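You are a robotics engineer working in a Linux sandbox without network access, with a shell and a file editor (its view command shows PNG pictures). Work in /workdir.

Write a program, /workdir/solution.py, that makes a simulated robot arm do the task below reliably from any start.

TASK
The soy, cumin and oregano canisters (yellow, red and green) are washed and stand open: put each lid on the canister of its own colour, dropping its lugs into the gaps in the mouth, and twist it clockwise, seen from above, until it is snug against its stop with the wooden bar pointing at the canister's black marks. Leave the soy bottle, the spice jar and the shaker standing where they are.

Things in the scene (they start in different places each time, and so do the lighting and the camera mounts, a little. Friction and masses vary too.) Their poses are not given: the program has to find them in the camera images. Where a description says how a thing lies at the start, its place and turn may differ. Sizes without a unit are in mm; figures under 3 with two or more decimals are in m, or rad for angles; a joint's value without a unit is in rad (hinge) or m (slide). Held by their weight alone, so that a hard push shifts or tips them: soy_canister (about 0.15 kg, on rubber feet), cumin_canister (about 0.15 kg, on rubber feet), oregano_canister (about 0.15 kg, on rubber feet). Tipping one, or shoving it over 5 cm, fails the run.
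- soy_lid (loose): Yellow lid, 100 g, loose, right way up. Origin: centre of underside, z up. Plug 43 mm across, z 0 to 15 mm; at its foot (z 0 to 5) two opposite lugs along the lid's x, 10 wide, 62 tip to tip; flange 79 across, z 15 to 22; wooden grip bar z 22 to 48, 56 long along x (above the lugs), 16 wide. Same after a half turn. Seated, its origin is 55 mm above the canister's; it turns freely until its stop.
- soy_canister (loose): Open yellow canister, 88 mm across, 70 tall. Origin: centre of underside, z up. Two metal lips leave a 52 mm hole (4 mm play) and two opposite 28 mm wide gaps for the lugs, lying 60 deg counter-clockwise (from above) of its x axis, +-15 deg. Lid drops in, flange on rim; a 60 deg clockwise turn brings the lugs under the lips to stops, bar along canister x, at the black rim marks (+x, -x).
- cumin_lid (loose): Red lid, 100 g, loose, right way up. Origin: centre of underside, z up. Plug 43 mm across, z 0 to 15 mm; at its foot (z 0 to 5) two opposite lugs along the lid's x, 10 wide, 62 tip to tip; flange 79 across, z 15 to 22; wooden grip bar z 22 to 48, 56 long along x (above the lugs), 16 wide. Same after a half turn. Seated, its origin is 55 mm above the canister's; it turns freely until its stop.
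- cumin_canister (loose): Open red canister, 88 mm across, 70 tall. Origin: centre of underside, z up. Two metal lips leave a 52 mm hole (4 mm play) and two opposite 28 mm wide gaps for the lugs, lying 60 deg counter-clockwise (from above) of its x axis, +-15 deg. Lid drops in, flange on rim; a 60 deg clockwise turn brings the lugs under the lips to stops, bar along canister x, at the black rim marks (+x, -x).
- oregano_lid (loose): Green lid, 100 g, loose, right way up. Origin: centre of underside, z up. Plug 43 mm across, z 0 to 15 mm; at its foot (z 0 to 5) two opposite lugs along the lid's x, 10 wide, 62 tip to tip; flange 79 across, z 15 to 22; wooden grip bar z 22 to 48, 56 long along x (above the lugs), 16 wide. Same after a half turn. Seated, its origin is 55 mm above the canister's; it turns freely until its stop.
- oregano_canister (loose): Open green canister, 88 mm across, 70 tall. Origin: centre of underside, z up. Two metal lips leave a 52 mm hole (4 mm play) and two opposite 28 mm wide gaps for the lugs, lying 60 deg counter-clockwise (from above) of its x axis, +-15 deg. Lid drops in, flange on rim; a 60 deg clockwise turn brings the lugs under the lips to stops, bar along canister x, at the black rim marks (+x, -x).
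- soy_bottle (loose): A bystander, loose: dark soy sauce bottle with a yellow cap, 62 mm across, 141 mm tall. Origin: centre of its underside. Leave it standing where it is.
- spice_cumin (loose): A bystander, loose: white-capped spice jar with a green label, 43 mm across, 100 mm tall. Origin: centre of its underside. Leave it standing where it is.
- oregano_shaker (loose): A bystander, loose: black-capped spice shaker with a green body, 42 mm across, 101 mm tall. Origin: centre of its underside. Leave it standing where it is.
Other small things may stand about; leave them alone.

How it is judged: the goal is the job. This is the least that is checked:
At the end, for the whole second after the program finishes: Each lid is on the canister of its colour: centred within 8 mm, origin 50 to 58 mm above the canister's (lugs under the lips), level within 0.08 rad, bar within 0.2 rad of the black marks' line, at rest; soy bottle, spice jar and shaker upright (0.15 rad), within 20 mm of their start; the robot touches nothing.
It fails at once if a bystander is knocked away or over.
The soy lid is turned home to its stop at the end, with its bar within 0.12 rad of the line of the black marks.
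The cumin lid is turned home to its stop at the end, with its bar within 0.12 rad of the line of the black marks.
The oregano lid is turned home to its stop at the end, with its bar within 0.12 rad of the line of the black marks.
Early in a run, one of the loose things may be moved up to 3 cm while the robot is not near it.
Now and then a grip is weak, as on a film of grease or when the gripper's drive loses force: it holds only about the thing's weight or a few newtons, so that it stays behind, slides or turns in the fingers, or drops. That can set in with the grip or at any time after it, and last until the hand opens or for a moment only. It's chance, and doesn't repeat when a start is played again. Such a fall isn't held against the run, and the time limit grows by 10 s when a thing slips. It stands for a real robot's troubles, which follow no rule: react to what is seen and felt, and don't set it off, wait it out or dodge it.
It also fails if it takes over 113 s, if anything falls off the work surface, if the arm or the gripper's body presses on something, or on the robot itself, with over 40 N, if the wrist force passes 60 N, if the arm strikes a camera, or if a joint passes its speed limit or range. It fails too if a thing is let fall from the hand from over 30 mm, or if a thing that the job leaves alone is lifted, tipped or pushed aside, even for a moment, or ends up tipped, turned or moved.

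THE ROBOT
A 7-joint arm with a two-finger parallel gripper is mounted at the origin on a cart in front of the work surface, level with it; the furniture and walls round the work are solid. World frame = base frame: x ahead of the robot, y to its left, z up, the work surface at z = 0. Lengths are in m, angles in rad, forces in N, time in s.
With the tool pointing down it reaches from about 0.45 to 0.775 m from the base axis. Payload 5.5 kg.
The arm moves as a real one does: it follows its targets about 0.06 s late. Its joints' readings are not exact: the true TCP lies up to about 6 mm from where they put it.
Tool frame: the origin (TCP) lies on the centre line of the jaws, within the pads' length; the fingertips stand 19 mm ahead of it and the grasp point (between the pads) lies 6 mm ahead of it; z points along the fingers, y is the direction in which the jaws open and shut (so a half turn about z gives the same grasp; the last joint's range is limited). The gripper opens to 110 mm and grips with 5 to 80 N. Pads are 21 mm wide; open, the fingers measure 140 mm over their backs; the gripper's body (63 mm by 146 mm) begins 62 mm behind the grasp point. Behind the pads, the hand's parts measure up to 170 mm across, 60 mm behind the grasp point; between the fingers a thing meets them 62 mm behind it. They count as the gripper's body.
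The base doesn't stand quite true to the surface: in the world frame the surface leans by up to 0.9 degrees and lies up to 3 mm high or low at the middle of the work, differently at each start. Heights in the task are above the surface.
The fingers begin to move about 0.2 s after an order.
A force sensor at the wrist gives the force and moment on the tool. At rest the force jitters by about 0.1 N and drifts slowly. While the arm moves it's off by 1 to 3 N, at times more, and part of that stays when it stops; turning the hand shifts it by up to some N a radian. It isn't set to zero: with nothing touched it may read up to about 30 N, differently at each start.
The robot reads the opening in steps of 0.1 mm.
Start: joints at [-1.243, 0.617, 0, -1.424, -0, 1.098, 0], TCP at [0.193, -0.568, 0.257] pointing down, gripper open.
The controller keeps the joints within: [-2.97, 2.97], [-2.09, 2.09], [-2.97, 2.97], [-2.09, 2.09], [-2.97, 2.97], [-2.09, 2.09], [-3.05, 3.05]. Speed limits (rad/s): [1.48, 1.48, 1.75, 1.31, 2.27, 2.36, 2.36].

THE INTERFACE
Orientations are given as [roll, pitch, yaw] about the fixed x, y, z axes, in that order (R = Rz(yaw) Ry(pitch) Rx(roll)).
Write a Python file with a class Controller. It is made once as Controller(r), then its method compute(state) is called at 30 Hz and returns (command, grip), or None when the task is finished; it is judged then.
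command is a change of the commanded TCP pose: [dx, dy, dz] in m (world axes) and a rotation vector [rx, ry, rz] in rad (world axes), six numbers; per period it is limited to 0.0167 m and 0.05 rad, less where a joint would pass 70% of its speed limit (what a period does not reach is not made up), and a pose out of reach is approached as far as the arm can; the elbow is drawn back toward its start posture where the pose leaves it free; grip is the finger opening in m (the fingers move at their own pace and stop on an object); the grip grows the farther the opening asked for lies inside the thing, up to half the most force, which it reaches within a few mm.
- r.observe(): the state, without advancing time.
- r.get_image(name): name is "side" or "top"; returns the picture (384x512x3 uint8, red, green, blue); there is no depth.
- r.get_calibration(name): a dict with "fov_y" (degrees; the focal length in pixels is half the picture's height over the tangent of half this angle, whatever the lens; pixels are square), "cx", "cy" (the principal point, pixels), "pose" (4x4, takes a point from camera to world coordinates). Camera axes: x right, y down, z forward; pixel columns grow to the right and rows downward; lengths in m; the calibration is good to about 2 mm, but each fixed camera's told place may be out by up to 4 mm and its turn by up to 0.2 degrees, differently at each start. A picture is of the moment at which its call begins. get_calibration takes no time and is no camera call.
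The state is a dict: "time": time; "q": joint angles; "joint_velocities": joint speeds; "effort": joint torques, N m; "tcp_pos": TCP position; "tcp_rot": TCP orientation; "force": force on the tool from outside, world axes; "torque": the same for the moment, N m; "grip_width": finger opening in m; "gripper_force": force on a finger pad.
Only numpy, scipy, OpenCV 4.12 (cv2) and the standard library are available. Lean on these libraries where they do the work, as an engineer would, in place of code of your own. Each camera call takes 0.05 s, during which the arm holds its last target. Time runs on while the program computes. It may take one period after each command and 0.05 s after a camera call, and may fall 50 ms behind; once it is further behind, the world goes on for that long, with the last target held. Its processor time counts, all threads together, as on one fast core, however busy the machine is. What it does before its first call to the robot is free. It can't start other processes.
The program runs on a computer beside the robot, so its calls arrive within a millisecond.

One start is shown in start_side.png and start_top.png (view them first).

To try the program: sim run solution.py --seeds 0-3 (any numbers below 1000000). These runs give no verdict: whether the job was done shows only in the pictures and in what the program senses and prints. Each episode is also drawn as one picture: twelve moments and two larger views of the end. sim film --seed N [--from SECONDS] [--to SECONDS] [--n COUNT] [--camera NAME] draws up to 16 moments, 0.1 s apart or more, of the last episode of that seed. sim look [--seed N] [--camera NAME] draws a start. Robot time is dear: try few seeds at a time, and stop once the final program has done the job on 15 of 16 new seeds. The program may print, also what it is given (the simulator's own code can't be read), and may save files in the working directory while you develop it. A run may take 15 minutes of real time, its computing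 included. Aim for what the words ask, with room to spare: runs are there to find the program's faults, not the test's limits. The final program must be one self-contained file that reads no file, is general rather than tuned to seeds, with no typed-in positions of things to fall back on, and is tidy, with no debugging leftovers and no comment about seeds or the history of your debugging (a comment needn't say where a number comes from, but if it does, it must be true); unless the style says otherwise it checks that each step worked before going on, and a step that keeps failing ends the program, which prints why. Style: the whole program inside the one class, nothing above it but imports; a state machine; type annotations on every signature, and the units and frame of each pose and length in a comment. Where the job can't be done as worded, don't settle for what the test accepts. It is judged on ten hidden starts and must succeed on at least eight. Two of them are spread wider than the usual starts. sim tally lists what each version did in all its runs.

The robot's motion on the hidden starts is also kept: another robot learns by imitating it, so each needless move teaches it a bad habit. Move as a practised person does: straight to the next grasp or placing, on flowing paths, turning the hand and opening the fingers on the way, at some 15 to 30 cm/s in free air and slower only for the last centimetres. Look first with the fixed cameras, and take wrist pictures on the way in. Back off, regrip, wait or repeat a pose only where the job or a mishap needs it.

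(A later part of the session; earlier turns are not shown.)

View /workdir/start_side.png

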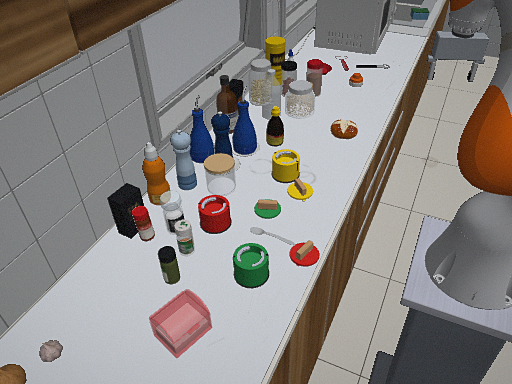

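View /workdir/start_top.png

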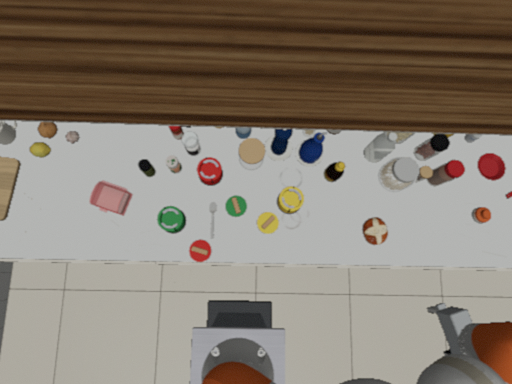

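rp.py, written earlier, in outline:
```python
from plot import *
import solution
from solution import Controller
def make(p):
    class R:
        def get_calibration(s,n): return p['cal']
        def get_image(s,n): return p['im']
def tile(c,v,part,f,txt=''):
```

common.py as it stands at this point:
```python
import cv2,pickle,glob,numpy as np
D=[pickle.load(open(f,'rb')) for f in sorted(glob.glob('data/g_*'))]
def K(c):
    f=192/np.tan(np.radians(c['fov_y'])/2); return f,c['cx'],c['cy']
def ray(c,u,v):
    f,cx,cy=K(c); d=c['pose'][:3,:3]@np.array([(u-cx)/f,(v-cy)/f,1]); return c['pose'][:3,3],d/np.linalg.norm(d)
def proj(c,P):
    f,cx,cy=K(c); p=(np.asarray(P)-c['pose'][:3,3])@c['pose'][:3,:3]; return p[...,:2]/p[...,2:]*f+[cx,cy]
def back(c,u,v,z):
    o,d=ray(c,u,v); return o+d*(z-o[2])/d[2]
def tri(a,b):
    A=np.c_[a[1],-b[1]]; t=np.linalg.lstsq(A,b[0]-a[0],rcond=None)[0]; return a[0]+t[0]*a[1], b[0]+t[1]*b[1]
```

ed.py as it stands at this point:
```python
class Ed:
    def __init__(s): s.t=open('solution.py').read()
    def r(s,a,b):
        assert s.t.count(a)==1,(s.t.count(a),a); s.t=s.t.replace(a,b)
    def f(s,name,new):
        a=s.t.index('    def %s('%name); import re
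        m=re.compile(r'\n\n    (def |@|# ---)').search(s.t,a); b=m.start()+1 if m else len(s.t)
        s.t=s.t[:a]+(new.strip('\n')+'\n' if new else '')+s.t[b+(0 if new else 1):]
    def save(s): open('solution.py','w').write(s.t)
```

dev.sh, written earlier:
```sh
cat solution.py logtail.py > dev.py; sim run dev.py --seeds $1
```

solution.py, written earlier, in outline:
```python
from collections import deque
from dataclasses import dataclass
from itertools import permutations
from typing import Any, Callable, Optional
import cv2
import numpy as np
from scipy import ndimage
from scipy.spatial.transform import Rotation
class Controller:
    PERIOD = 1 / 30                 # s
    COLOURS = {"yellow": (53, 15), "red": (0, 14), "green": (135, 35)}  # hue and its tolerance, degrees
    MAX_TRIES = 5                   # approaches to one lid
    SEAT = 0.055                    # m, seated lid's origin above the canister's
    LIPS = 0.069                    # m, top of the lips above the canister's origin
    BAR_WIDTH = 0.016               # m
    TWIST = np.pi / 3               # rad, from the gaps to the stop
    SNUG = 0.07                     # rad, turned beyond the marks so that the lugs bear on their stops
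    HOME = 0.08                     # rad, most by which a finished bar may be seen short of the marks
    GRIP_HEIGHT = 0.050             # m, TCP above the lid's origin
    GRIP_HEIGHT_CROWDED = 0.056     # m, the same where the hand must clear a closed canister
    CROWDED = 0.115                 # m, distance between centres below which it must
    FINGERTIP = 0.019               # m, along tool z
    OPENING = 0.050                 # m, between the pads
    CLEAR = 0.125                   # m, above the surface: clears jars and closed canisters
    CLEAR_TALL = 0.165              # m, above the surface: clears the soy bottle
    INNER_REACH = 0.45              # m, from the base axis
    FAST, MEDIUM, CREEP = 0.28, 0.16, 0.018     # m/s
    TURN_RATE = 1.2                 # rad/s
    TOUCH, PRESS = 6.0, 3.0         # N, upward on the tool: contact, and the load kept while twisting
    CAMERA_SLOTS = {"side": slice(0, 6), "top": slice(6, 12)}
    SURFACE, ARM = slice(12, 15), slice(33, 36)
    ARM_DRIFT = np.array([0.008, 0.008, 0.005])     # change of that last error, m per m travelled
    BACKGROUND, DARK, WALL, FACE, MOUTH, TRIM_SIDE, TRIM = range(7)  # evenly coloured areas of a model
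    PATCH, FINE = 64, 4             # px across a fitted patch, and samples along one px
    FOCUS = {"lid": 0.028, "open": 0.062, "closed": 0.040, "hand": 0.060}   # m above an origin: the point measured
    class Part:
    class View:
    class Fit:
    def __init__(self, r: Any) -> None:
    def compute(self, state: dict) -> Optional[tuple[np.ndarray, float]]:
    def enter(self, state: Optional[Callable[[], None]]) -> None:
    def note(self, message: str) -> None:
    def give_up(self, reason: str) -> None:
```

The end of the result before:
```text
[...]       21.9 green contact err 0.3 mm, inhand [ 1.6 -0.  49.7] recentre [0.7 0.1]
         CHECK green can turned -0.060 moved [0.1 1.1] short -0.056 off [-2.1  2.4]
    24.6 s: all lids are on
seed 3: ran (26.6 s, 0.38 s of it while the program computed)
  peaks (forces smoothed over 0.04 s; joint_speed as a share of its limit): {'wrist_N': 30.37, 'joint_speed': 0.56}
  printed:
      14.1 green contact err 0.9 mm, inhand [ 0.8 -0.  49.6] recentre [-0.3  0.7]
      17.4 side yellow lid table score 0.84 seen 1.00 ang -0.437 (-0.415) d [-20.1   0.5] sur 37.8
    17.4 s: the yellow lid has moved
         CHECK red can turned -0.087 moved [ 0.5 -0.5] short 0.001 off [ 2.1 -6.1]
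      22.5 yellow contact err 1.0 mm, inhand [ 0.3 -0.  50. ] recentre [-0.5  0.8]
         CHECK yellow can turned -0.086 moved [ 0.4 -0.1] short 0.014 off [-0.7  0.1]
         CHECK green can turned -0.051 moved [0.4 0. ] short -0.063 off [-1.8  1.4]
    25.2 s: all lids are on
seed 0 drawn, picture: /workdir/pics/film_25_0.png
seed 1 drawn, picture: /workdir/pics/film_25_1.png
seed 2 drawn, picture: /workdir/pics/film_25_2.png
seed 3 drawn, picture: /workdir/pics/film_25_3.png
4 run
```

```bash
cd /workdir; export OMP_NUM_THREADS=1; python3 - <<'E'
from rp import *
for k in range(5,9):
    log,P=load(k); print(k,log[-1]['time'])
    for i in range(1,len(log)):
        if log[i]['state']=='twist' and log[i-1]['state']!='twist':
            p=[p for p in P if p['s']['time']<log[i]['time']][-1]; c,v=make(p); c.pos=log[i]['tcp_pos']; print('  %.1f'%log[i]['time'],c.lid_height(c.x))
    for a,b in zip(log,log[1:]):
        if b['state'] in('carry','insert','twist') and a['state']!='close' and (abs(a['gripper_force']-b['gripper_force'])>5 or abs(a['grip_width']-b['grip_width'])>0.0002): print('   grip',b['time'],b['state'],b['gripper_force'],b['grip_width'])
    if abs(log[-1]['time']-35.7)<.2: table(log,19.9,25,3)
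    if abs(log[-1]['time']-25.2)<.2: table(log,3.5,8.5,3)
E
```

```text
5 25.6667
  7.8 0.05660720052864069
  15.8 0.05618660948518965
  22.9 0.05609033913389382
6 24.5917
  7.0 0.05714789818603446
  14.2 0.05601842894999819
  21.9 0.05570037069658364
7 25.25
  7.2 0.04915646347617487
  14.1 0.05629573051005362
  22.5 0.0569087137177513
   grip 4.0167 carry 27.563640475273132 0.015914
   grip 7.2 twist 40.018876791000366 0.015768
3.58 close    [ 476.6 -232.6   46.2] e [ 0.1 -0.1 -1.4] yaw 4.551 -0.000 F [ 2.8 -0.1 -0.3] T [-0.006 -0.016  0.034] w 49.9 0.0
3.68 close    [ 476.7 -232.7   44.7] e [ 0.1 -0.  -0.3] yaw 4.551 -0.000 F [ 3.4 -0.4 -0.1] T [-0.016 -0.018  0.016] w 49.9 0.0
3.78 close    [ 476.7 -232.7   44.4] e [ 0. -0.  0.] yaw 4.551 -0.000 F [ 3.1 -0.4  0.1] T [-0.017 -0.028  0.02 ] w 24.1 0.0
3.88 carry    [ 476.7 -232.7   44.4] e [ 0.  -0.   0.8] yaw 4.551 -0.000 F [ 3.3 -0.2 -1.5] T [-0.015 -0.034  0.02 ] w 15.8 40.0
3.98 carry    [ 476.6 -232.6   45.7] e [ 0.1 -0.1  5.6] yaw 4.551 -0.000 F [ 3.5 -0.7 -2.8] T [-0.024 -0.077  0.015] w 15.8 40.0
4.08 carry    [ 476.5 -232.6   52.8] e [ 0.2 -0.1 14.2] yaw 4.551 -0.000 F [ 3.2 -0.  -3.6] T [-0.009 -0.025  0.013] w 15.9 24.7
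4.18 carry    [ 476.5 -232.6   69.6] e [ 0.3 -0.1 21.8] yaw 4.551 -0.000 F [ 4.6  0.1 -4.9] T [-0.023 -0.024  0.027] w 15.9 24.5
4.28 carry    [ 476.6 -232.7   94.4] e [ 0.2  0.  24.6] yaw 4.551 -0.000 F [ 5.  -0.5 -1.7] T [-0.006 -0.014  0.031] w 15.9 24.5
4.38 carry    [ 476.8 -232.5  122. ] e [ 0.7  2.1 22.7] yaw 4.545 -0.005 F [ 2.5 -1.8 -0.5] T [-0.064 -0.003  0.017] w 15.9 24.5
4.48 carry    [ 477.8 -229.8  147.1] e [ 2.7  8.5 16.1] yaw 4.521 -0.021 F [ 2.5 -1.4  1.6] T [-0.161  0.031  0.046] w 15.9 24.5
4.58 carry    [ 481.3 -219.7  164.5] e [ 5.4 16.9  7.4] yaw 4.471 -0.043 F [ 3.1 -2.4  2.6] T [-0.212  0.037  0.038] w 15.9 24.5
4.68 carry    [ 487.7 -200.3  172.3] e [ 7.2 22.5  1.6] yaw 4.404 -0.058 F [ 3.6 -2.5  1.3] T [-0.119  0.022  0.019] w 15.9 24.5
4.78 carry    [ 496.  -174.9  174. ] e [ 7.6 23.5  0.2] yaw 4.333 -0.062 F [ 3.1 -1.9 -1.1] T [-0.042 -0.028  0.038] w 15.9 24.5
4.88 carry    [ 504.5 -148.7  174.2] e [ 6.7 20.4 -0.2] yaw 4.271 -0.055 F [ 3.9  3.2 -1.7] T [ 0.051 -0.058  0.025] w 15.9 24.5
4.98 carry    [ 511.9 -126.3  173.8] e [ 4.3 13.  -1.4] yaw 4.231 -0.036 F [ 4.   2.3 -1.3] T [ 0.159 -0.087  0.024] w 15.9 24.5
5.08 carry    [ 516.5 -112.2  172.1] e [ 1.6  4.8 -2.7] yaw 4.215 -0.015 F [ 5.   1.2 -0.4] T [ 0.168 -0.095  0.03 ] w 15.9 24.5
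5.23 insert   [ 518.2 -106.9  168.7] e [ 0.1  0.3 -3.2] yaw 4.213 -0.002 F [ 3.4 -1.2 -0.1] T [-0.02  -0.029  0.018] w 15.9 24.5
5.33 insert   [ 518.4 -106.5  165. ] e [-0.2 -0.  -5.1] yaw 4.212 -0.001 F [ 3.9 -0.  -0.2] T [-0.004 -0.012  0.018] w 15.9 24.5
5.43 insert   [ 518.2 -106.5  158.8] e [-0.5  0.  -8.8] yaw 4.211 -0.001 F [ 3.9 -0.   0.9] T [ 0.001 -0.034  0.019] w 15.9 24.5
5.53 insert   [ 517.6 -106.5  148.5] e [ -0.7   0.1 -11.4] yaw 4.209 -0.002 F [ 3.6  0.1 -0.6] T [-0.01  -0.024  0.014] w 15.9 24.5
5.63 insert   [ 516.8 -106.5  135.8] e [-0.6  0.  -9.7] yaw 4.207 -0.002 F [ 3.7 -0.3 -1.3] T [-0.028 -0.039  0.017] w 15.9 24.5
5.73 insert   [ 516.1 -106.4  125.3] e [-0.1 -0.  -5.4] yaw 4.206 -0.001 F [ 2.9 -0.1 -1.5] T [-0.018 -0.015  0.015] w 15.9 24.5
5.83 insert   [ 515.8 -106.4  119.5] e [ 0.1 -0.  -2.3] yaw 4.206 -0.000 F [ 3.6 -0.3 -2.2] T [-0.036 -0.046  0.037] w 15.9 24.5
5.93 insert   [ 515.8 -106.4  116.9] e [ 0.1 -0.  -1.5] yaw 4.206 -0.000 F [ 3.4  0.3 -1.2] T [-0.015 -0.022  0.027] w 15.9 24.5
6.03 insert   [ 515.8 -106.4  115.1] e [ 0.  -0.  -1.5] yaw 4.206 -0.000 F [ 3.2 -0.2 -1. ] T [ 0.005 -0.029  0.026] w 15.9 24.5
6.13 insert   [ 515.8 -106.4  113.4] e [ 0.  -0.  -1.6] yaw 4.206 -0.000 F [ 3.6 -0.5 -1. ] T [-0.005 -0.02   0.019] w 15.9 24.5
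6.23 insert   [ 515.8 -106.4  111.6] e [ 0.  -0.  -1.6] yaw 4.206 -0.000 F [ 2.8 -0.3 -0.9] T [-0.022 -0.024  0.028] w 15.9 24.5
6.33 insert   [ 515.8 -106.4  109.8] e [ 0.  -0.  -1.6] yaw 4.206 -0.000 F [ 3.3 -0.1 -1.4] T [-0.027 -0.033  0.029] w 15.9 24.5
6.43 insert   [ 515.8 -106.4  108. ] e [ 0.  -0.  -1.6] yaw 4.206 -0.000 F [ 3.6 -0.3 -1.2] T [-0.008 -0.015  0.03 ] w 15.9 24.5
6.53 insert   [ 515.8 -106.4  106.2] e [ 0.  -0.  -1.6] yaw 4.206 -0.000 F [ 3.  -0.1 -0.9] T [-0.006 -0.018  0.026] w 15.9 24.5
6.63 insert   [ 515.8 -106.4  104.4] e [ 0.  -0.  -1.6] yaw 4.206 -0.000 F [ 4.   0.6 -0.6] T [-0.016 -0.02   0.002] w 15.9 24.5
6.73 insert   [ 515.8 -106.4  102.6] e [ 0.  -0.  -1.6] yaw 4.206 -0.000 F [ 3.7  0.1 -0.8] T [-0.003 -0.014  0.001] w 15.9 24.5
6.83 insert   [ 515.8 -106.4  100.8] e [ 0.  -0.  -1.6] yaw 4.206 -0.000 F [ 3.  -0.1 -1.3] T [-0.008 -0.018  0.005] w 15.9 24.5
6.93 insert   [ 515.9 -106.4   99. ] e [ 0.  -0.  -1.6] yaw 4.206 -0.000 F [2.8 0.1 2.3] T [0.047 0.101 0.014] w 15.9 24.5
7.03 insert   [ 515.9 -106.4   97.2] e [ 0.  -0.  -1.6] yaw 4.206 -0.000 F [ 2.9 -0.4  2.3] T [0.037 0.082 0.022] w 15.9 24.5
7.13 insert   [ 515.9 -106.4   95.4] e [-0.  -0.  -1.6] yaw 4.206 -0.000 F [ 3.4 -0.2  1.6] T [0.038 0.067 0.042] w 15.9 24.5
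7.23 twist    [ 516.  -106.4   94.1] e [-0.1  0.   0.5] yaw 4.205 -0.001 F [-5.5  1.5 42.5] T [0.44  1.89  0.029] w 15.8 40.0
7.33 twist    [ 515.9 -106.4   94.6] e [-0.  0. -0.] yaw 4.192 -0.012 F [ 3.1 -0.5 -0.7] T [-0.019 -0.023  0.026] w 15.8 40.0
7.43 twist    [ 515.9 -106.4   94.6] e [-0.   0.  -0.1] yaw 4.148 -0.039 F [ 3.6 -0.2 -1.5] T [-0.022 -0.021  0.031] w 15.8 40.0
7.53 twist    [ 515.8 -106.4   94.5] e [-0.   0.1 -0. ] yaw 4.070 -0.069 F [ 5.  -0.8 -1.3] T [-0.007 -0.015  0.043] w 15.8 40.0
7.63 twist    [ 515.7 -106.3   94.4] e [-0.   0.1 -0. ] yaw 3.973 -0.085 F [ 3.5  0.3 -0.6] T [-0.032  0.004  0.036] w 15.8 40.0
7.73 twist    [ 515.6 -106.3   94.4] e [-0.   0.1 -0. ] yaw 3.873 -0.088 F [ 3.3 -1.3  1.6] T [-0.043  0.089  0.052] w 15.8 40.0
7.83 twist    [ 515.6 -106.2   94.3] e [-0.   0.1 -0. ] yaw 3.773 -0.089 F [ 3.3 -2.1  2.2] T [-0.051  0.133  0.049] w 15.8 40.0
7.93 twist    [ 515.5 -106.1   94.3] e [-0.   0.1 -0. ] yaw 3.673 -0.089 F [ 1.9 -0.2  3.2] T [-0.038  0.174  0.067] w 15.8 40.0
8.03 twist    [ 515.5 -106.1   94.3] e [-0.   0.1 -0. ] yaw 3.573 -0.089 F [ 2.5 -1.4  2.5] T [-0.076  0.185  0.038] w 15.8 40.0
8.13 twist    [ 515.5 -106.    94.3] e [-0.   0.1 -0. ] yaw 3.473 -0.088 F [ 2.1 -1.8  2.8] T [-0.053  0.217  0.056] w 15.8 40.0
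8.23 twist    [ 515.4 -105.9   94.3] e [ 0.   0.1 -0. ] yaw 3.373 -0.088 F [ 1.9 -0.2  3.4] T [-0.039  0.225  0.054] w 15.8 40.0
8.33 twist    [ 515.4 -105.8   94.3] e [ 0.   0.1 -0. ] yaw 3.282 -0.080 F [ 3.  -1.   3.1] T [-0.035  0.237  0.053] w 15.8 40.0
8.43 twist    [ 515.4 -105.7   94.4] e [ 0.   0.1 -0. ] yaw 3.212 -0.063 F [ 2.9 -1.5  3.6] T [-0.02   0.24   0.043] w 15.8 40.0
8 35.7083
  7.8 0.0550119325630717
  15.8 0.05611688765749554
  24.7 0.046352314883568904
  33.9 0.05494668799085571
   grip 20.5333 carry 18.30639213323593 0.015914
   grip 20.5667 carry 12.711278647184372 0.015914
   grip 24.6417 insert 40.03354847431183 0.015914
   grip 34.075 twist 22.47637242078781 0.015914
   grip 34.1083 twist 7.118874192237854 0.015914
   grip 34.375 twist 1.9669361785054207 0.016352
   grip 34.4417 twist 1.9706716015934944 0.01679
19.97 descend  [497.2 -68.1  61.2] e [ 0.2 -0.  -5.9] yaw 4.687 -0.000 F [ 0.7 -5.9 -4.8] T [ 0.034 -0.031  0.054] w 49.9 0.0
20.07 close    [497.2 -68.1  54.9] e [ 0.1 -0.  -2.4] yaw 4.687 -0.000 F [-0.6 -6.6 -4.1] T [ 0.039 -0.033  0.053] w 49.9 0.0
20.17 close    [497.2 -68.1  52.3] e [ 0.1 -0.  -0.7] yaw 4.687 -0.000 F [ 0.5 -6.  -3.7] T [ 0.032 -0.028  0.039] w 49.9 0.0
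20.27 close    [497.3 -68.1  51.6] e [ 0.  -0.  -0.1] yaw 4.687 -0.000 F [ 0.7 -6.  -3.9] T [ 0.016 -0.041  0.044] w 35.8 0.0
20.37 carry    [497.3 -68.1  51.5] e [ 0.  -0.   0.3] yaw 4.687 -0.000 F [ 0.4 -6.3 -3.5] T [0.047 0.032 0.041] w 15.8 39.7
20.47 carry    [497.3 -68.1  52. ] e [ 0.1 -0.   3.4] yaw 4.687 -0.000 F [ 0.8 -6.5 -6.1] T [ 0.029 -0.051  0.052] w 15.8 39.7
20.57 carry    [497.1 -68.1  56.6] e [ 0.2 -0.  11.2] yaw 4.687 -0.000 F [ 0.3 -6.9 -7. ] T [ 0.023 -0.018  0.052] w 15.9 12.7
20.67 carry    [497.1 -68.1  70. ] e [ 0.3 -0.  19.7] yaw 4.687 -0.000 F [-0.7 -6.3 -6.6] T [ 0.02  -0.019  0.058] w 15.9 11.3
20.77 carry    [497.2 -68.1  92.6] e [ 0.2  0.  24.2] yaw 4.687 -0.000 F [ 0.4 -6.5 -6.6] T [ 0.012 -0.023  0.043] w 15.9 11.3
20.87 carry    [497.4 -68.1 119.8] e [ 1.4  1.  23.3] yaw 4.686 -0.001 F [-1.3 -8.8 -4.7] T [-0.005 -0.006  0.053] w 15.9 11.3
20.97 carry    [499.5 -66.7 145.6] e [ 6.2  4.8 17.4] yaw 4.685 -0.001 F [-1.7 -8.3 -3.1] T [-0.075  0.092  0.055] w 15.9 11.3
21.07 carry    [507.4 -61.  164.4] e [13.1 10.2  9.1] yaw 4.682 -0.003 F [-2.3 -8.9 -1.4] T [-0.102  0.156  0.045] w 15.9 11.3
21.17 carry    [523.  -49.3 174.1] e [18.2 14.   3.1] yaw 4.677 -0.004 F [-1.6 -7.5 -4.7] T [-0.055  0.074  0.047] w 15.9 11.3
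21.27 carry    [543.8 -33.6 177.5] e [19.7 15.   1.3] yaw 4.672 -0.004 F [ 0.5 -5.2 -5.6] T [ 0.018 -0.007  0.055] w 15.9 11.3
21.37 carry    [566.1 -16.8 179. ] e [19.8 14.9  1.4] yaw 4.667 -0.005 F [ 0.5 -7.7 -4.5] T [ 0.038 -0.033  0.04 ] w 15.9 11.3
21.47 carry    [588.4  -0.  180.6] e [19.8 14.9  1.4] yaw 4.662 -0.005 F [ 0.8 -7.3 -4.2] T [ 0.022 -0.012  0.05 ] w 15.9 11.3
21.57 carry    [610.8  16.8 182.2] e [19.4 14.6  1.3] yaw 4.657 -0.005 F [-0.7 -7.9 -4.3] T [ 0.03  -0.049  0.05 ] w 15.9 11.3
21.67 carry    [632.5  33.1 183.6] e [16.3 12.2  0.6] yaw 4.653 -0.004 F [ 2.2 -5.3 -3.5] T [ 0.059 -0.1    0.025] w 15.9 11.3
21.77 carry    [650.3  46.5 184. ] e [ 9.9  7.3 -1. ] yaw 4.650 -0.003 F [ 2.7 -5.5 -3.7] T [ 0.133 -0.179  0.041] w 15.9 11.3
21.87 carry    [660.8  54.5 182.7] e [ 3.5  2.4 -2.6] yaw 4.649 -0.002 F [ 2.  -5.9 -3.1] T [ 0.127 -0.173  0.048] w 15.9 11.3
22.07 insert   [664.5  57.  179.4] e [ 0.3  0.2 -3. ] yaw 4.649 -0.001 F [ 1.  -6.5 -3.4] T [ 0.005 -0.039  0.05 ] w 15.9 11.3
22.18 insert   [664.8  57.2 175.8] e [-0. -0. -5.] yaw 4.649 -0.001 F [ 0.6 -5.6 -4.6] T [ 0.025 -0.022  0.048] w 15.9 11.3
22.27 insert   [664.8  57.2 169.9] e [-0.1 -0.1 -8.7] yaw 4.648 -0.001 F [ 1.7 -6.4 -3.1] T [ 0.012 -0.022  0.046] w 15.9 11.3
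22.38 insert   [664.9  57.1 159.8] e [ -0.1  -0.2 -11.3] yaw 4.647 -0.001 F [ 0.4 -7.1 -3.7] T [ 0.016 -0.036  0.046] w 15.9 11.3
22.48 insert   [664.8  56.9 147.2] e [ 0.  -0.1 -9.4] yaw 4.647 -0.001 F [ 1.4 -6.6 -4.5] T [ 0.01  -0.034  0.049] w 15.9 11.3
22.57 insert   [664.6  56.7 136.9] e [ 0.1 -0.  -5. ] yaw 4.646 -0.001 F [ 1.6 -5.4 -5.4] T [ 0.018 -0.038  0.036] w 15.9 11.3
22.68 insert   [664.6  56.7 131.4] e [ 0.2  0.  -2.1] yaw 4.646 -0.000 F [ 1.1 -6.7 -4.9] T [ 0.013 -0.018  0.049] w 15.9 11.3
22.77 insert   [664.7  56.7 128.9] e [ 0.1  0.  -1.5] yaw 4.646 -0.000 F [ 1.2 -6.3 -4.2] T [ 0.021 -0.036  0.058] w 15.9 11.3
22.88 insert   [664.7  56.7 127.2] e [ 0.   0.  -1.5] yaw 4.646 -0.000 F [ 0.8 -6.1 -4.1] T [ 0.015 -0.02   0.053] w 15.9 11.3
22.98 insert   [664.7  56.7 125.4] e [ 0.   0.  -1.5] yaw 4.646 -0.000 F [ 0.9 -6.1 -4. ] T [ 0.002 -0.024  0.046] w 15.9 11.3
23.07 insert   [664.7  56.7 123.6] e [ 0.   0.  -1.6] yaw 4.646 -0.000 F [ 0.4 -5.5 -4.4] T [ 0.024 -0.023  0.034] w 15.9 11.3
23.18 insert   [664.7  56.7 121.8] e [ 0.   0.  -1.5] yaw 4.646 -0.000 F [ 1.1 -6.2 -4.4] T [ 0.015 -0.03   0.045] w 15.9 11.3
23.27 insert   [664.7  56.7 120. ] e [ 0.   0.  -1.5] yaw 4.646 -0.000 F [ 0.5 -6.  -4.4] T [ 0.02  -0.028  0.058] w 15.9 11.3
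23.38 insert   [664.7  56.7 118.2] e [ 0.   0.  -1.5] yaw 4.646 -0.000 F [ 0.3 -6.5 -4.2] T [-0.002 -0.032  0.039] w 15.9 11.3
23.48 insert   [664.7  56.7 116.4] e [ 0.   0.  -1.5] yaw 4.646 -0.000 F [ 0.9 -6.4 -4.6] T [ 0.025 -0.022  0.041] w 15.9 11.3
23.57 insert   [664.7  56.7 114.6] e [ 0.   0.  -1.6] yaw 4.646 -0.000 F [ 0.3 -6.1 -4.2] T [ 0.024 -0.033  0.054] w 15.9 11.3
23.68 insert   [664.7  56.7 112.8] e [ 0.   0.  -1.5] yaw 4.646 -0.000 F [ 0.5 -6.4 -4.3] T [ 0.013 -0.03   0.047] w 15.9 11.3
23.77 insert   [664.7  56.7 111. ] e [ 0.  -0.  -1.6] yaw 4.646 -0.000 F [ 0.5 -6.5 -2.2] T [0.023 0.046 0.033] w 15.9 11.3
23.88 insert   [664.7  56.7 109.3] e [ 0.  -0.  -1.6] yaw 4.646 -0.000 F [ 0.2 -6.  -2.3] T [0.032 0.117 0.036] w 15.9 11.3
23.98 insert   [664.7  56.7 107.5] e [ 0.  -0.  -1.6] yaw 4.646 -0.000 F [ 0.4 -5.6 -2.2] T [0.041 0.159 0.031] w 15.9 11.3
24.07 insert   [664.7  56.7 105.7] e [ 0.  -0.  -1.6] yaw 4.646 -0.000 F [-0.4 -6.1 -2.5] T [0.031 0.178 0.041] w 15.9 11.3
24.18 insert   [664.7  56.7 103.9] e [ 0.  -0.  -1.6] yaw 4.646 -0.000 F [-0.3 -6.1 -1.5] T [0.02  0.191 0.034] w 15.9 11.3
24.27 insert   [664.7  56.7 102.1] e [ 0.  -0.  -1.6] yaw 4.646 -0.000 F [ 0.3 -6.4 -1.6] T [0.041 0.198 0.042] w 15.9 11.3
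24.38 insert   [664.7  56.7 100.3] e [ 0.  -0.  -1.6] yaw 4.646 -0.000 F [-0.  -6.2 -2.4] T [0.047 0.176 0.05 ] w 15.9 11.3
24.48 insert   [664.7  56.7  98.5] e [ 0.  -0.  -1.6] yaw 4.646 -0.000 F [ 0.1 -6.2 -2.6] T [0.029 0.188 0.045] w 15.9 11.3
24.57 insert   [664.7  56.7  96.7] e [ 0.1 -0.  -1.4] yaw 4.646 -0.000 F [-0.2 -6.4 -2.7] T [0.028 0.191 0.051] w 15.9 11.3
24.68 twist    [664.8  56.7  95.4] e [ 0.  -0.   0.2] yaw 4.646 -0.000 F [-4.6 -6.4 19.4] T [-0.046  1.589  0.044] w 15.9 40.1
24.77 twist    [664.8  56.7  95.8] e [-0.  -0.  -0.1] yaw 4.639 -0.007 F [ 0.9 -6.1 -3.6] T [0.016 0.061 0.044] w 15.9 40.0
24.88 twist    [664.8  56.6  95.7] e [-0.   0.  -0.1] yaw 4.607 -0.029 F [ 0.5 -7.1 -2.1] T [-0.113  0.061  0.08 ] w 15.9 40.0
24.98 twist    [664.8  56.6  95.7] e [-0.   0.1 -0.1] yaw 4.539 -0.060 F [ 1.2 -8.  -2.5] T [-0.181  0.088  0.094] w 15.9 40.0
```

```bash
cd /workdir; export OMP_NUM_THREADS=1; cat > bias.py <<'E'
from common import *
from solution import Controller
from scipy.spatial.transform import Rotation
from multiprocessing import Pool
np.set_printoptions(linewidth=200,suppress=True,precision=2)
class R:
    def __init__(s,d): s.d=d
    def get_image(s,n): return s.d[n][0]
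    def get_calibration(s,n): return s.d[n+'_cal']
def one(a):
    d=D[a]; c=Controller(R(d)); c.compute(d['st']); v=c.look('side'); out={}
    for r,b,k in ((39.5,0,0),(39,0.5,0),(38.5,0.5,0),(38.5,1,0),(38,1,0),(38.5,0.5,1),(39,0.5,1)):
        bar=c.box(-28+b,28-b,-8+b,8-b); P=c.prism
        c.models['lid']=[(c.WALL,P(c.box(-30,30,-4.5,4.5),0.5,5),False)]*k+[(c.WALL,P(c.arc(r),15,22),False),(c.FACE,P(c.arc(r),22),False),(c.TRIM_SIDE,P(bar,22,48),False),(c.TRIM,P(bar,48),False)]
        for l in c.lids.values():
            c.pos=d['st']['tcp_pos']; l.where='table'; f=c.track(v,l)
            if f.seen<0.98: continue
            c.readings=dict(d['st'],grip_width=0.016); c.pos=f.pos+[0,0,0.05]; c.rot=Rotation.from_euler('xyz',[np.pi,0,f.angle])
            keep=c.x[l.slot].copy(); l.where='hand'; c.x[l.slot]=[0,0,0.05]; g=c.track(v,l); c.x[l.slot]=keep; l.where='table'
            t=(v.pose[:3,3]-f.pos)[:2]; t/=np.linalg.norm(t)
            out.setdefault((r,b,k),[]).append([(g.pos-f.pos)[:2]@t*1000,(g.pos-f.pos)[:2]@[t[1],-t[0]]*1000,(f.pos-keep)[:2]@t*1000,g.angle*100,f.score*100,g.score*100])
    return out
with Pool(4) as p: O=p.map(one,range(16))
for k in O[0]:
    a=np.vstack([o[k] for o in O]); print(k,a.mean(0),a.std(0))
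E
python3 bias.py
```

```text
(39.5, 0, 0) [-0.22 -0.01 -0.06 -1.   83.96 86.22] [0.5  0.15 0.19 3.88 2.05 2.1 ]
(39, 0.5, 0) [-0.21 -0.01  0.28 -0.6  86.43 88.01] [0.33 0.1  0.24 2.59 1.96 2.13]
(38.5, 0.5, 0) [-0.14  0.    0.54 -0.28 87.67 88.58] [0.17 0.08 0.35 1.73 2.1  2.35]
(38.5, 1, 0) [-0.16 -0.01  0.58 -0.22 88.41 89.06] [0.17 0.06 0.37 1.62 2.16 2.29]
(38, 1, 0) [-0.06 -0.    0.75  0.32 88.28 88.32] [0.19 0.06 0.44 1.67 2.27 2.36]
(38.5, 0.5, 1) [-0.11 -0.    0.39 -0.37 88.06 89.6 ] [0.18 0.09 0.39 2.09 2.04 2.32]
(39, 0.5, 1) [-0.17 -0.01  0.15 -0.79 86.78 89.01] [0.33 0.12 0.31 3.06 1.92 2.15]
```

```bash
cd /workdir; cat > e5.py <<'E'
from ed import Ed
e=Ed()
e.r('''        bar = box(-28, 28, -8, 8)
        lid = [(self.WALL, prism(arc(39.5), 15, 22), False), (self.FACE, prism(arc(39.5), 22), False),''','''        flange, bar = arc(38.5), box(-27, 27, -7, 7)        # 1 mm under size, as they show in the pictures
        lid = [(self.WALL, prism(flange, 15, 22), False), (self.FACE, prism(flange, 22), False),''')
e.r('''    BAR_WIDTH = 0.016               # m
''','''    FLANGE_TOP = 0.022              # m, above the lid's origin
    BAR_WIDTH, PAD_WIDTH = 0.016, 0.021     # m
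''')
e.r('''    TOUCH, PRESS''','''    FULL_GRIP = 36.0                # N on a pad; with less, the lid may slide
    TOUCH, PRESS''')
e.r('''        self.misses = 0  ''','''        self.weak = False                                       # the grip has been weak since it closed
        self.misses = 0  ''')
e.r('''        self.lifts.append(state["force"][2])
''','''        self.lifts.append(state["force"][2])
        self.weak |= state["gripper_force"] < self.FULL_GRIP and self.ticks > 2
''')
e.r('''self.lid.where, self.unloaded = "hand", np.mean(self.lifts)''','''self.lid.where, self.unloaded, self.weak = "hand", np.mean(self.lifts), False

    def allow_for_slide(self) -> None:
        """Widen the held lid's place along the pads, in tool x and z."""
        self.cov[self.lid.slot, self.lid.slot] += np.diag([0.002, 0.0, 0.008]) ** 2''')
e.r('''            if self.surprise(side, self.lid, fit) > 3:
                self.note(f"the {self.lid.colour} lid has slid in the fingers")
                self.cov[self.lid.slot, self.lid.slot] += np.diag([0.004, 0.0, 0.01]) ** 2
''','''            if self.surprise(side, self.lid, fit) > (2 if self.weak else 3.5):
                self.note(f"the {self.lid.colour} lid has slid in the fingers")
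                self.allow_for_slide()
''')
e.r('''        self.go([(np.r_[mouth[:2], self.trail[-1][2], mouth[3]], self.MEDIUM)] * (not overhead)
                + [(mouth, self.MEDIUM), (self.drop_pose(self.SEAT - 0.016), self.CREEP)])
''','''        slack = self.x[self.lid.slot][2] - self.FLANGE_TOP - self.FINGERTIP     # m the lid can be pushed up the fingers
        self.go([(np.r_[mouth[:2], self.trail[-1][2], mouth[3]], self.MEDIUM)] * (not overhead)
                + [(mouth, self.MEDIUM), (self.drop_pose(self.SEAT - slack - 0.01), self.CREEP)])
''')
e.r('''        if abs(height - level) < 0.005:
            self.update(''','''        if height < level - 0.003 or height > level + 0.005:
            self.allow_for_slide()
        self.update(''')
e.r('''            self.lid.yaw = self.pose()[3]
''','''            pried = np.clip(self.readings["grip_width"] - self.BAR_WIDTH, 0, 0.01)      # by a bar that lags the hand
            self.lid.yaw = self.pose()[3] + pried / self.PAD_WIDTH
''')
e.r('''            self.start_release("twisted")
''','''            self.start_release("twisted")
            self.x[self.lid.slot] = self.x[self.can.slot] + [0, 0, self.SEAT]
''')
e.r('''            if self.is_seated(lid, can) and self.is_home(lid.angle, self.find_marks(side, self.cans[colour], can.pos)):
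''','''            bar = part.yaw if abs(self.near(lid.angle, part.yaw) - part.yaw) < 0.12 else lid.angle   # the hand's is finer
            if self.is_seated(lid, can) and self.is_home(bar, self.find_marks(side, self.cans[colour], can.pos)):
''')
e.save()
E
python3 e5.py; bash dev.sh 4-7
```

```text
seed 4: ran (30.73 s, 1.07 s of it while the program computed)
  peaks (forces smoothed over 0.04 s; joint_speed as a share of its limit): {'wrist_N': 23.77, 'joint_speed': 0.62}
  printed:
      7.9 green contact err -4.9 mm, inhand [ 0.8 -0.  43.5] recentre [ 0.1 -0.3]
      11.1 side yellow lid table score 0.89 seen 1.00 ang -1.515 (-1.525) d [-8.8 15.9] sur 27.7
    11.1 s: the yellow lid has moved
      16.1 yellow contact err 0.4 mm, inhand [ 0.4 -0.  48.9] recentre [-0.2  0.3]
         CHECK yellow can turned -0.068 moved [-0.  -0.8] short 0.018 off [0.1 0.7]
         CHECK green can turned -0.084 moved [-0.1 -0.6] short 0.034 off [0.5 0.5]
      24.1 red contact err -0.4 mm, inhand [ 0.4  0.  49.4] recentre [ 0.1 -0.3]
         CHECK red can turned -0.158 moved [ 1.3 -2.7] short 0.108 off [-1.2  2.7]
    26.8 s: the red lid does not look home
         CHECK red can turned -0.158 moved [ 1.2 -2.5] short 0.079 off [-1.   2.5]
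    28.7 s: the red lid is found again: home
    29.4 s: all lids are on
seed 5: ran (28.36 s, 0.47 s of it while the program computed)
  peaks (forces smoothed over 0.04 s; joint_speed as a share of its limit): {'wrist_N': 19.8, 'joint_speed': 0.68}
  printed:
      2.4 side red lid table score 0.90 seen 0.82 ang -0.234 (-0.250) d [ 19.  -13.9] sur 20.1
    2.4 s: the red lid has moved
      8.3 red contact err 0.8 mm, inhand [ 0.2 -0.1 48.7] recentre [-0.5  0.7]
      16.1 green contact err -0.1 mm, inhand [ 1.2 -0.  49.7] recentre [ 0.  -0.1]
         CHECK red can turned -0.058 moved [0.6 0.5] short 0.008 off [-0.5 -0.2]
         CHECK green can turned -0.064 moved [0.3 0. ] short 0.014 off [-0.6  0.5]
      24.2 yellow contact err -0.1 mm, inhand [-2.  -0.  50.3] recentre [ 0.  -0.1]
         CHECK yellow can turned -0.116 moved [0.2 0. ] short 0.066 off [-0.1 -0.3]
    27.0 s: all lids are on
seed 6: ran (29.47 s, 0.39 s of it while the program computed)
  peaks (forces smoothed over 0.04 s; joint_speed as a share of its limit): {'wrist_N': 14.53, 'joint_speed': 0.7}
  printed:
      7.8 red contact err -2.3 mm, inhand [ 1.7  0.  47.5] recentre [ 0.9 -2.5]
      16.7 green contact err -0.1 mm, inhand [ 3.1 -0.  47.5] recentre [ 0.1 -0.1]
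      20.3 side yellow lid table score 0.88 seen 1.00 ang -0.206 (-0.200) d [-17.3  -9.6] sur 38.0
    20.3 s: the yellow lid has moved
      25.3 yellow contact err -0.6 mm, inhand [-0.8 -0.1 49.2] recentre [ 0.8 -0. ]
         CHECK yellow can turned -0.066 moved [-0.1  0.7] short 0.012 off [-0.3  0.2]
         CHECK red can turned 0.000 moved [ 0.5 -1.5] short -0.050 off [ 2.1 -2.1]
         CHECK green can turned -0.109 moved [-0.  -0.8] short 0.059 off [-0.1  0.9]
    28.1 s: all lids are on
seed 7: ran (28.02 s, 0.43 s of it while the program computed)
  peaks (forces smoothed over 0.04 s; joint_speed as a share of its limit): {'wrist_N': 34.65, 'joint_speed': 0.7}
  printed:
      7.5 red contact err 0.0 mm, inhand [-1.9 -0.  48.3] recentre [-0.1  0. ]
         CHECK red can turned -0.045 moved [0.5 1. ] short -0.005 off [-0.3 -0.1]
      15.5 yellow contact err 0.1 mm, inhand [-0.2 -0.1 49.2] recentre [-0.1  0. ]
         CHECK yellow can turned -0.055 moved [0.1 1.2] short 0.005 off [-0.1 -0.6]
      21.9 side green open table score 0.90 seen 1.00 ang 0.456 (0.480) d [23.2  7.3] sur 37.4
    21.9 s: the green canister has moved
      23.9 green contact err -0.6 mm, inhand [ 0.6  0.  49.8] recentre [-0.4 -0.9]
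         CHECK green can turned 0.000 moved [-0.   0.3] short -0.050 off [-0.2  0.3]
    26.7 s: all lids are on
seed 4 drawn, picture: /workdir/pics/film_29_4.png
seed 5 drawn, picture: /workdir/pics/film_29_5.png
seed 6 drawn, picture: /workdir/pics/film_29_6.png
seed 7 drawn, picture: /workdir/pics/film_29_7.png
4 run
```

```bash
cd /workdir; export OMP_NUM_THREADS=1; python3 - <<'E'
from rp import *
for k in range(9,13):
    log,P=load(k); print(k,log[-1]['time'],[round(min(l['gripper_force'] for l in log[i:i+30]),0) for i in range(len(log)) if log[i]['state']=='twist' and log[i-1]['state']!='twist'])
    if abs(log[-1]['time']-29.3)<.2: table(log,23.9,26.1,2)
E
```

View /workdir/pics/film_29_4.png

```text
9 26.6667 [40.0, 40.0, 40.0]
10 27.0083 [40.0, 40.0, 40.0]
11 28.075 [40.0, 40.0, 40.0]
12 29.3833 [40.0, 40.0, 40.0]
23.91 insert   [ 654.2 -170.5  110.1] e [ 0.  -0.  -1.6] yaw 4.172 -0.000 F [-8.  -0.6 -3.9] T [-0.039  0.242  0.099] w 15.8 40.0
23.98 insert   [ 654.2 -170.5  108.9] e [ 0.  -0.  -1.6] yaw 4.172 -0.000 F [-8.6 -0.9 -3.8] T [-0.042  0.255  0.09 ] w 15.8 40.0
24.04 insert   [ 654.2 -170.5  107.7] e [ 0.  -0.  -1.6] yaw 4.172 -0.000 F [-7.5  0.1 -3.3] T [-0.077  0.26   0.096] w 15.8 40.0
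24.11 twist    [ 654.3 -170.6  107.2] e [-0.1  0.1  0.4] yaw 4.171 -0.001 F [-15.5   0.9  23.8] T [0.454 1.781 0.091] w 15.8 40.1
24.18 twist    [ 654.3 -170.5  107.6] e [-0.1  0.  -0. ] yaw 4.165 -0.007 F [-8.6 -0.3 -2.5] T [0.001 0.287 0.115] w 15.8 40.0
24.24 twist    [ 654.2 -170.5  107.6] e [ 0.  -0.  -0.1] yaw 4.147 -0.020 F [-8.6 -0.4 -3.3] T [-0.033  0.276  0.129] w 15.8 40.0
24.31 twist    [ 654.2 -170.5  107.5] e [ 0.  -0.1 -0. ] yaw 4.114 -0.039 F [-8.8 -0.3 -2.1] T [0.039 0.334 0.115] w 15.8 40.0
24.38 twist    [ 654.2 -170.6  107.5] e [ 0.1 -0.1 -0. ] yaw 4.065 -0.060 F [-8.7 -0.6 -1.9] T [0.067 0.328 0.13 ] w 15.8 40.0
24.44 twist    [ 654.3 -170.6  107.5] e [ 0.1 -0.1 -0. ] yaw 4.004 -0.076 F [-8.3 -0.4 -2.8] T [0.061 0.315 0.122] w 15.8 40.0
24.51 twist    [ 654.3 -170.7  107.5] e [ 0.1 -0.1 -0. ] yaw 3.938 -0.085 F [-9.3  0.2 -2.8] T [0.049 0.327 0.112] w 15.8 40.0
24.57 twist    [ 654.3 -170.8  107.4] e [ 0.1 -0.1 -0. ] yaw 3.872 -0.088 F [-9.3  1.  -3.2] T [0.06  0.333 0.119] w 15.8 40.0
24.64 twist    [ 654.4 -170.8  107.4] e [ 0.  -0.1 -0. ] yaw 3.805 -0.089 F [-9.2 -0.2 -2.3] T [0.034 0.322 0.128] w 15.8 40.0
24.71 twist    [ 654.4 -170.9  107.4] e [ 0.  -0.1 -0. ] yaw 3.738 -0.089 F [-8.4  0.8 -2.4] T [0.041 0.304 0.116] w 15.8 40.0
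24.77 twist    [ 654.4 -170.9  107.4] e [ 0.  -0.1 -0. ] yaw 3.672 -0.089 F [-7.8 -0.2 -1.4] T [0.04  0.307 0.11 ] w 15.8 40.0
24.84 twist    [ 654.4 -170.9  107.3] e [ 0.  -0.1 -0. ] yaw 3.605 -0.089 F [-8.9 -1.  -1.7] T [0.035 0.302 0.119] w 15.8 40.0
24.91 twist    [ 654.4 -170.9  107.3] e [ 0.  -0.1 -0. ] yaw 3.538 -0.089 F [-9.2 -1.2 -3.2] T [0.021 0.294 0.094] w 15.8 40.0
24.98 twist    [ 654.5 -171.   107.3] e [ 0.  -0.1 -0. ] yaw 3.472 -0.089 F [-9.3 -2.4 -2.5] T [0.015 0.295 0.095] w 15.8 40.0
25.04 twist    [ 654.5 -171.   107.3] e [ 0.  -0.1 -0. ] yaw 3.405 -0.089 F [-8.3 -2.4 -3.9] T [0.011 0.286 0.096] w 15.8 40.0
25.11 twist    [ 654.5 -171.   107.3] e [ 0.  -0.1 -0. ] yaw 3.339 -0.088 F [-8.5 -1.9 -2.4] T [0.007 0.268 0.075] w 15.8 40.0
25.18 twist    [ 654.5 -171.1  107.2] e [-0.  -0.1 -0. ] yaw 3.277 -0.084 F [-8.6 -0.6 -2.4] T [-0.032  0.25   0.089] w 15.8 40.0
25.24 twist    [ 654.5 -171.1  107.2] e [-0.  -0.1 -0. ] yaw 3.222 -0.075 F [-8.6 -0.2 -2.1] T [-0.079  0.284  0.066] w 15.8 40.0
25.31 twist    [ 654.5 -171.1  107.2] e [-0.  -0.  -0.1] yaw 3.177 -0.063 F [-8.9 -0.7 -2.3] T [-0.074  0.261  0.079] w 15.8 40.0
25.38 twist    [ 654.5 -171.2  107.2] e [-0.  -0.  -0.1] yaw 3.143 -0.049 F [-8.5 -0.7 -1.6] T [-0.084  0.267  0.069] w 15.8 40.0
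25.44 twist    [ 654.5 -171.2  107.2] e [-0.  -0.  -0.1] yaw 3.116 -0.038 F [-8.9 -0.4 -2.2] T [-0.095  0.28   0.07 ] w 15.8 40.0
25.51 twist    [ 654.5 -171.2  107.2] e [-0.1 -0.  -0.1] yaw 3.094 -0.031 F [-9.3 -1.7 -1.4] T [-0.097  0.267  0.051] w 15.8 40.0
25.57 twist    [ 654.6 -171.2  107.2] e [-0.1 -0.  -0.1] yaw 3.077 -0.025 F [-8.  -1.4 -1.9] T [-0.086  0.233  0.097] w 15.8 40.0
25.64 twist    [ 654.6 -171.2  107.2] e [-0.1 -0.  -0.1] yaw 3.064 -0.018 F [-8.7 -0.8 -1.5] T [-0.081  0.294  0.113] w 15.8 40.0
25.71 release  [ 654.5 -171.3  107.2] e [-0.1  0.1 -0.1] yaw 3.058 -0.011 F [-8.5 -0.9 -0.9] T [-0.128  0.321  0.116] w 15.8 40.0
25.77 release  [ 654.6 -171.2  107.2] e [-0.1  0.  -0.1] yaw 3.055 -0.005 F [-8.8 -1.2 -0.5] T [-0.101  0.279  0.088] w 15.8 40.0
25.84 release  [ 654.6 -171.2  107.2] e [-0.1  0.  -0.1] yaw 3.055 -0.001 F [-8.6 -1.2 -1. ] T [-0.115  0.239  0.104] w 15.8 40.0
25.91 inspect  [ 654.5 -171.2  107.2] e [-0.  0. -0.] yaw 3.055 -0.000 F [-8.7 -0.9 -2.7] T [-0.052  0.288  0.031] w 20.6 0.0
25.98 inspect  [ 654.5 -171.2  107.1] e [ 0.  -0.   0.5] yaw 3.055 -0.000 F [-8.9 -0.9 -2.7] T [-0.047  0.272  0.045] w 39.9 0.0
26.04 inspect  [ 654.4 -171.2  107.4] e [ 0. -0.  2.] yaw 3.055 -0.000 F [-8.4 -0.9 -3. ] T [-0.032  0.276  0.034] w 47.4 0.0
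```

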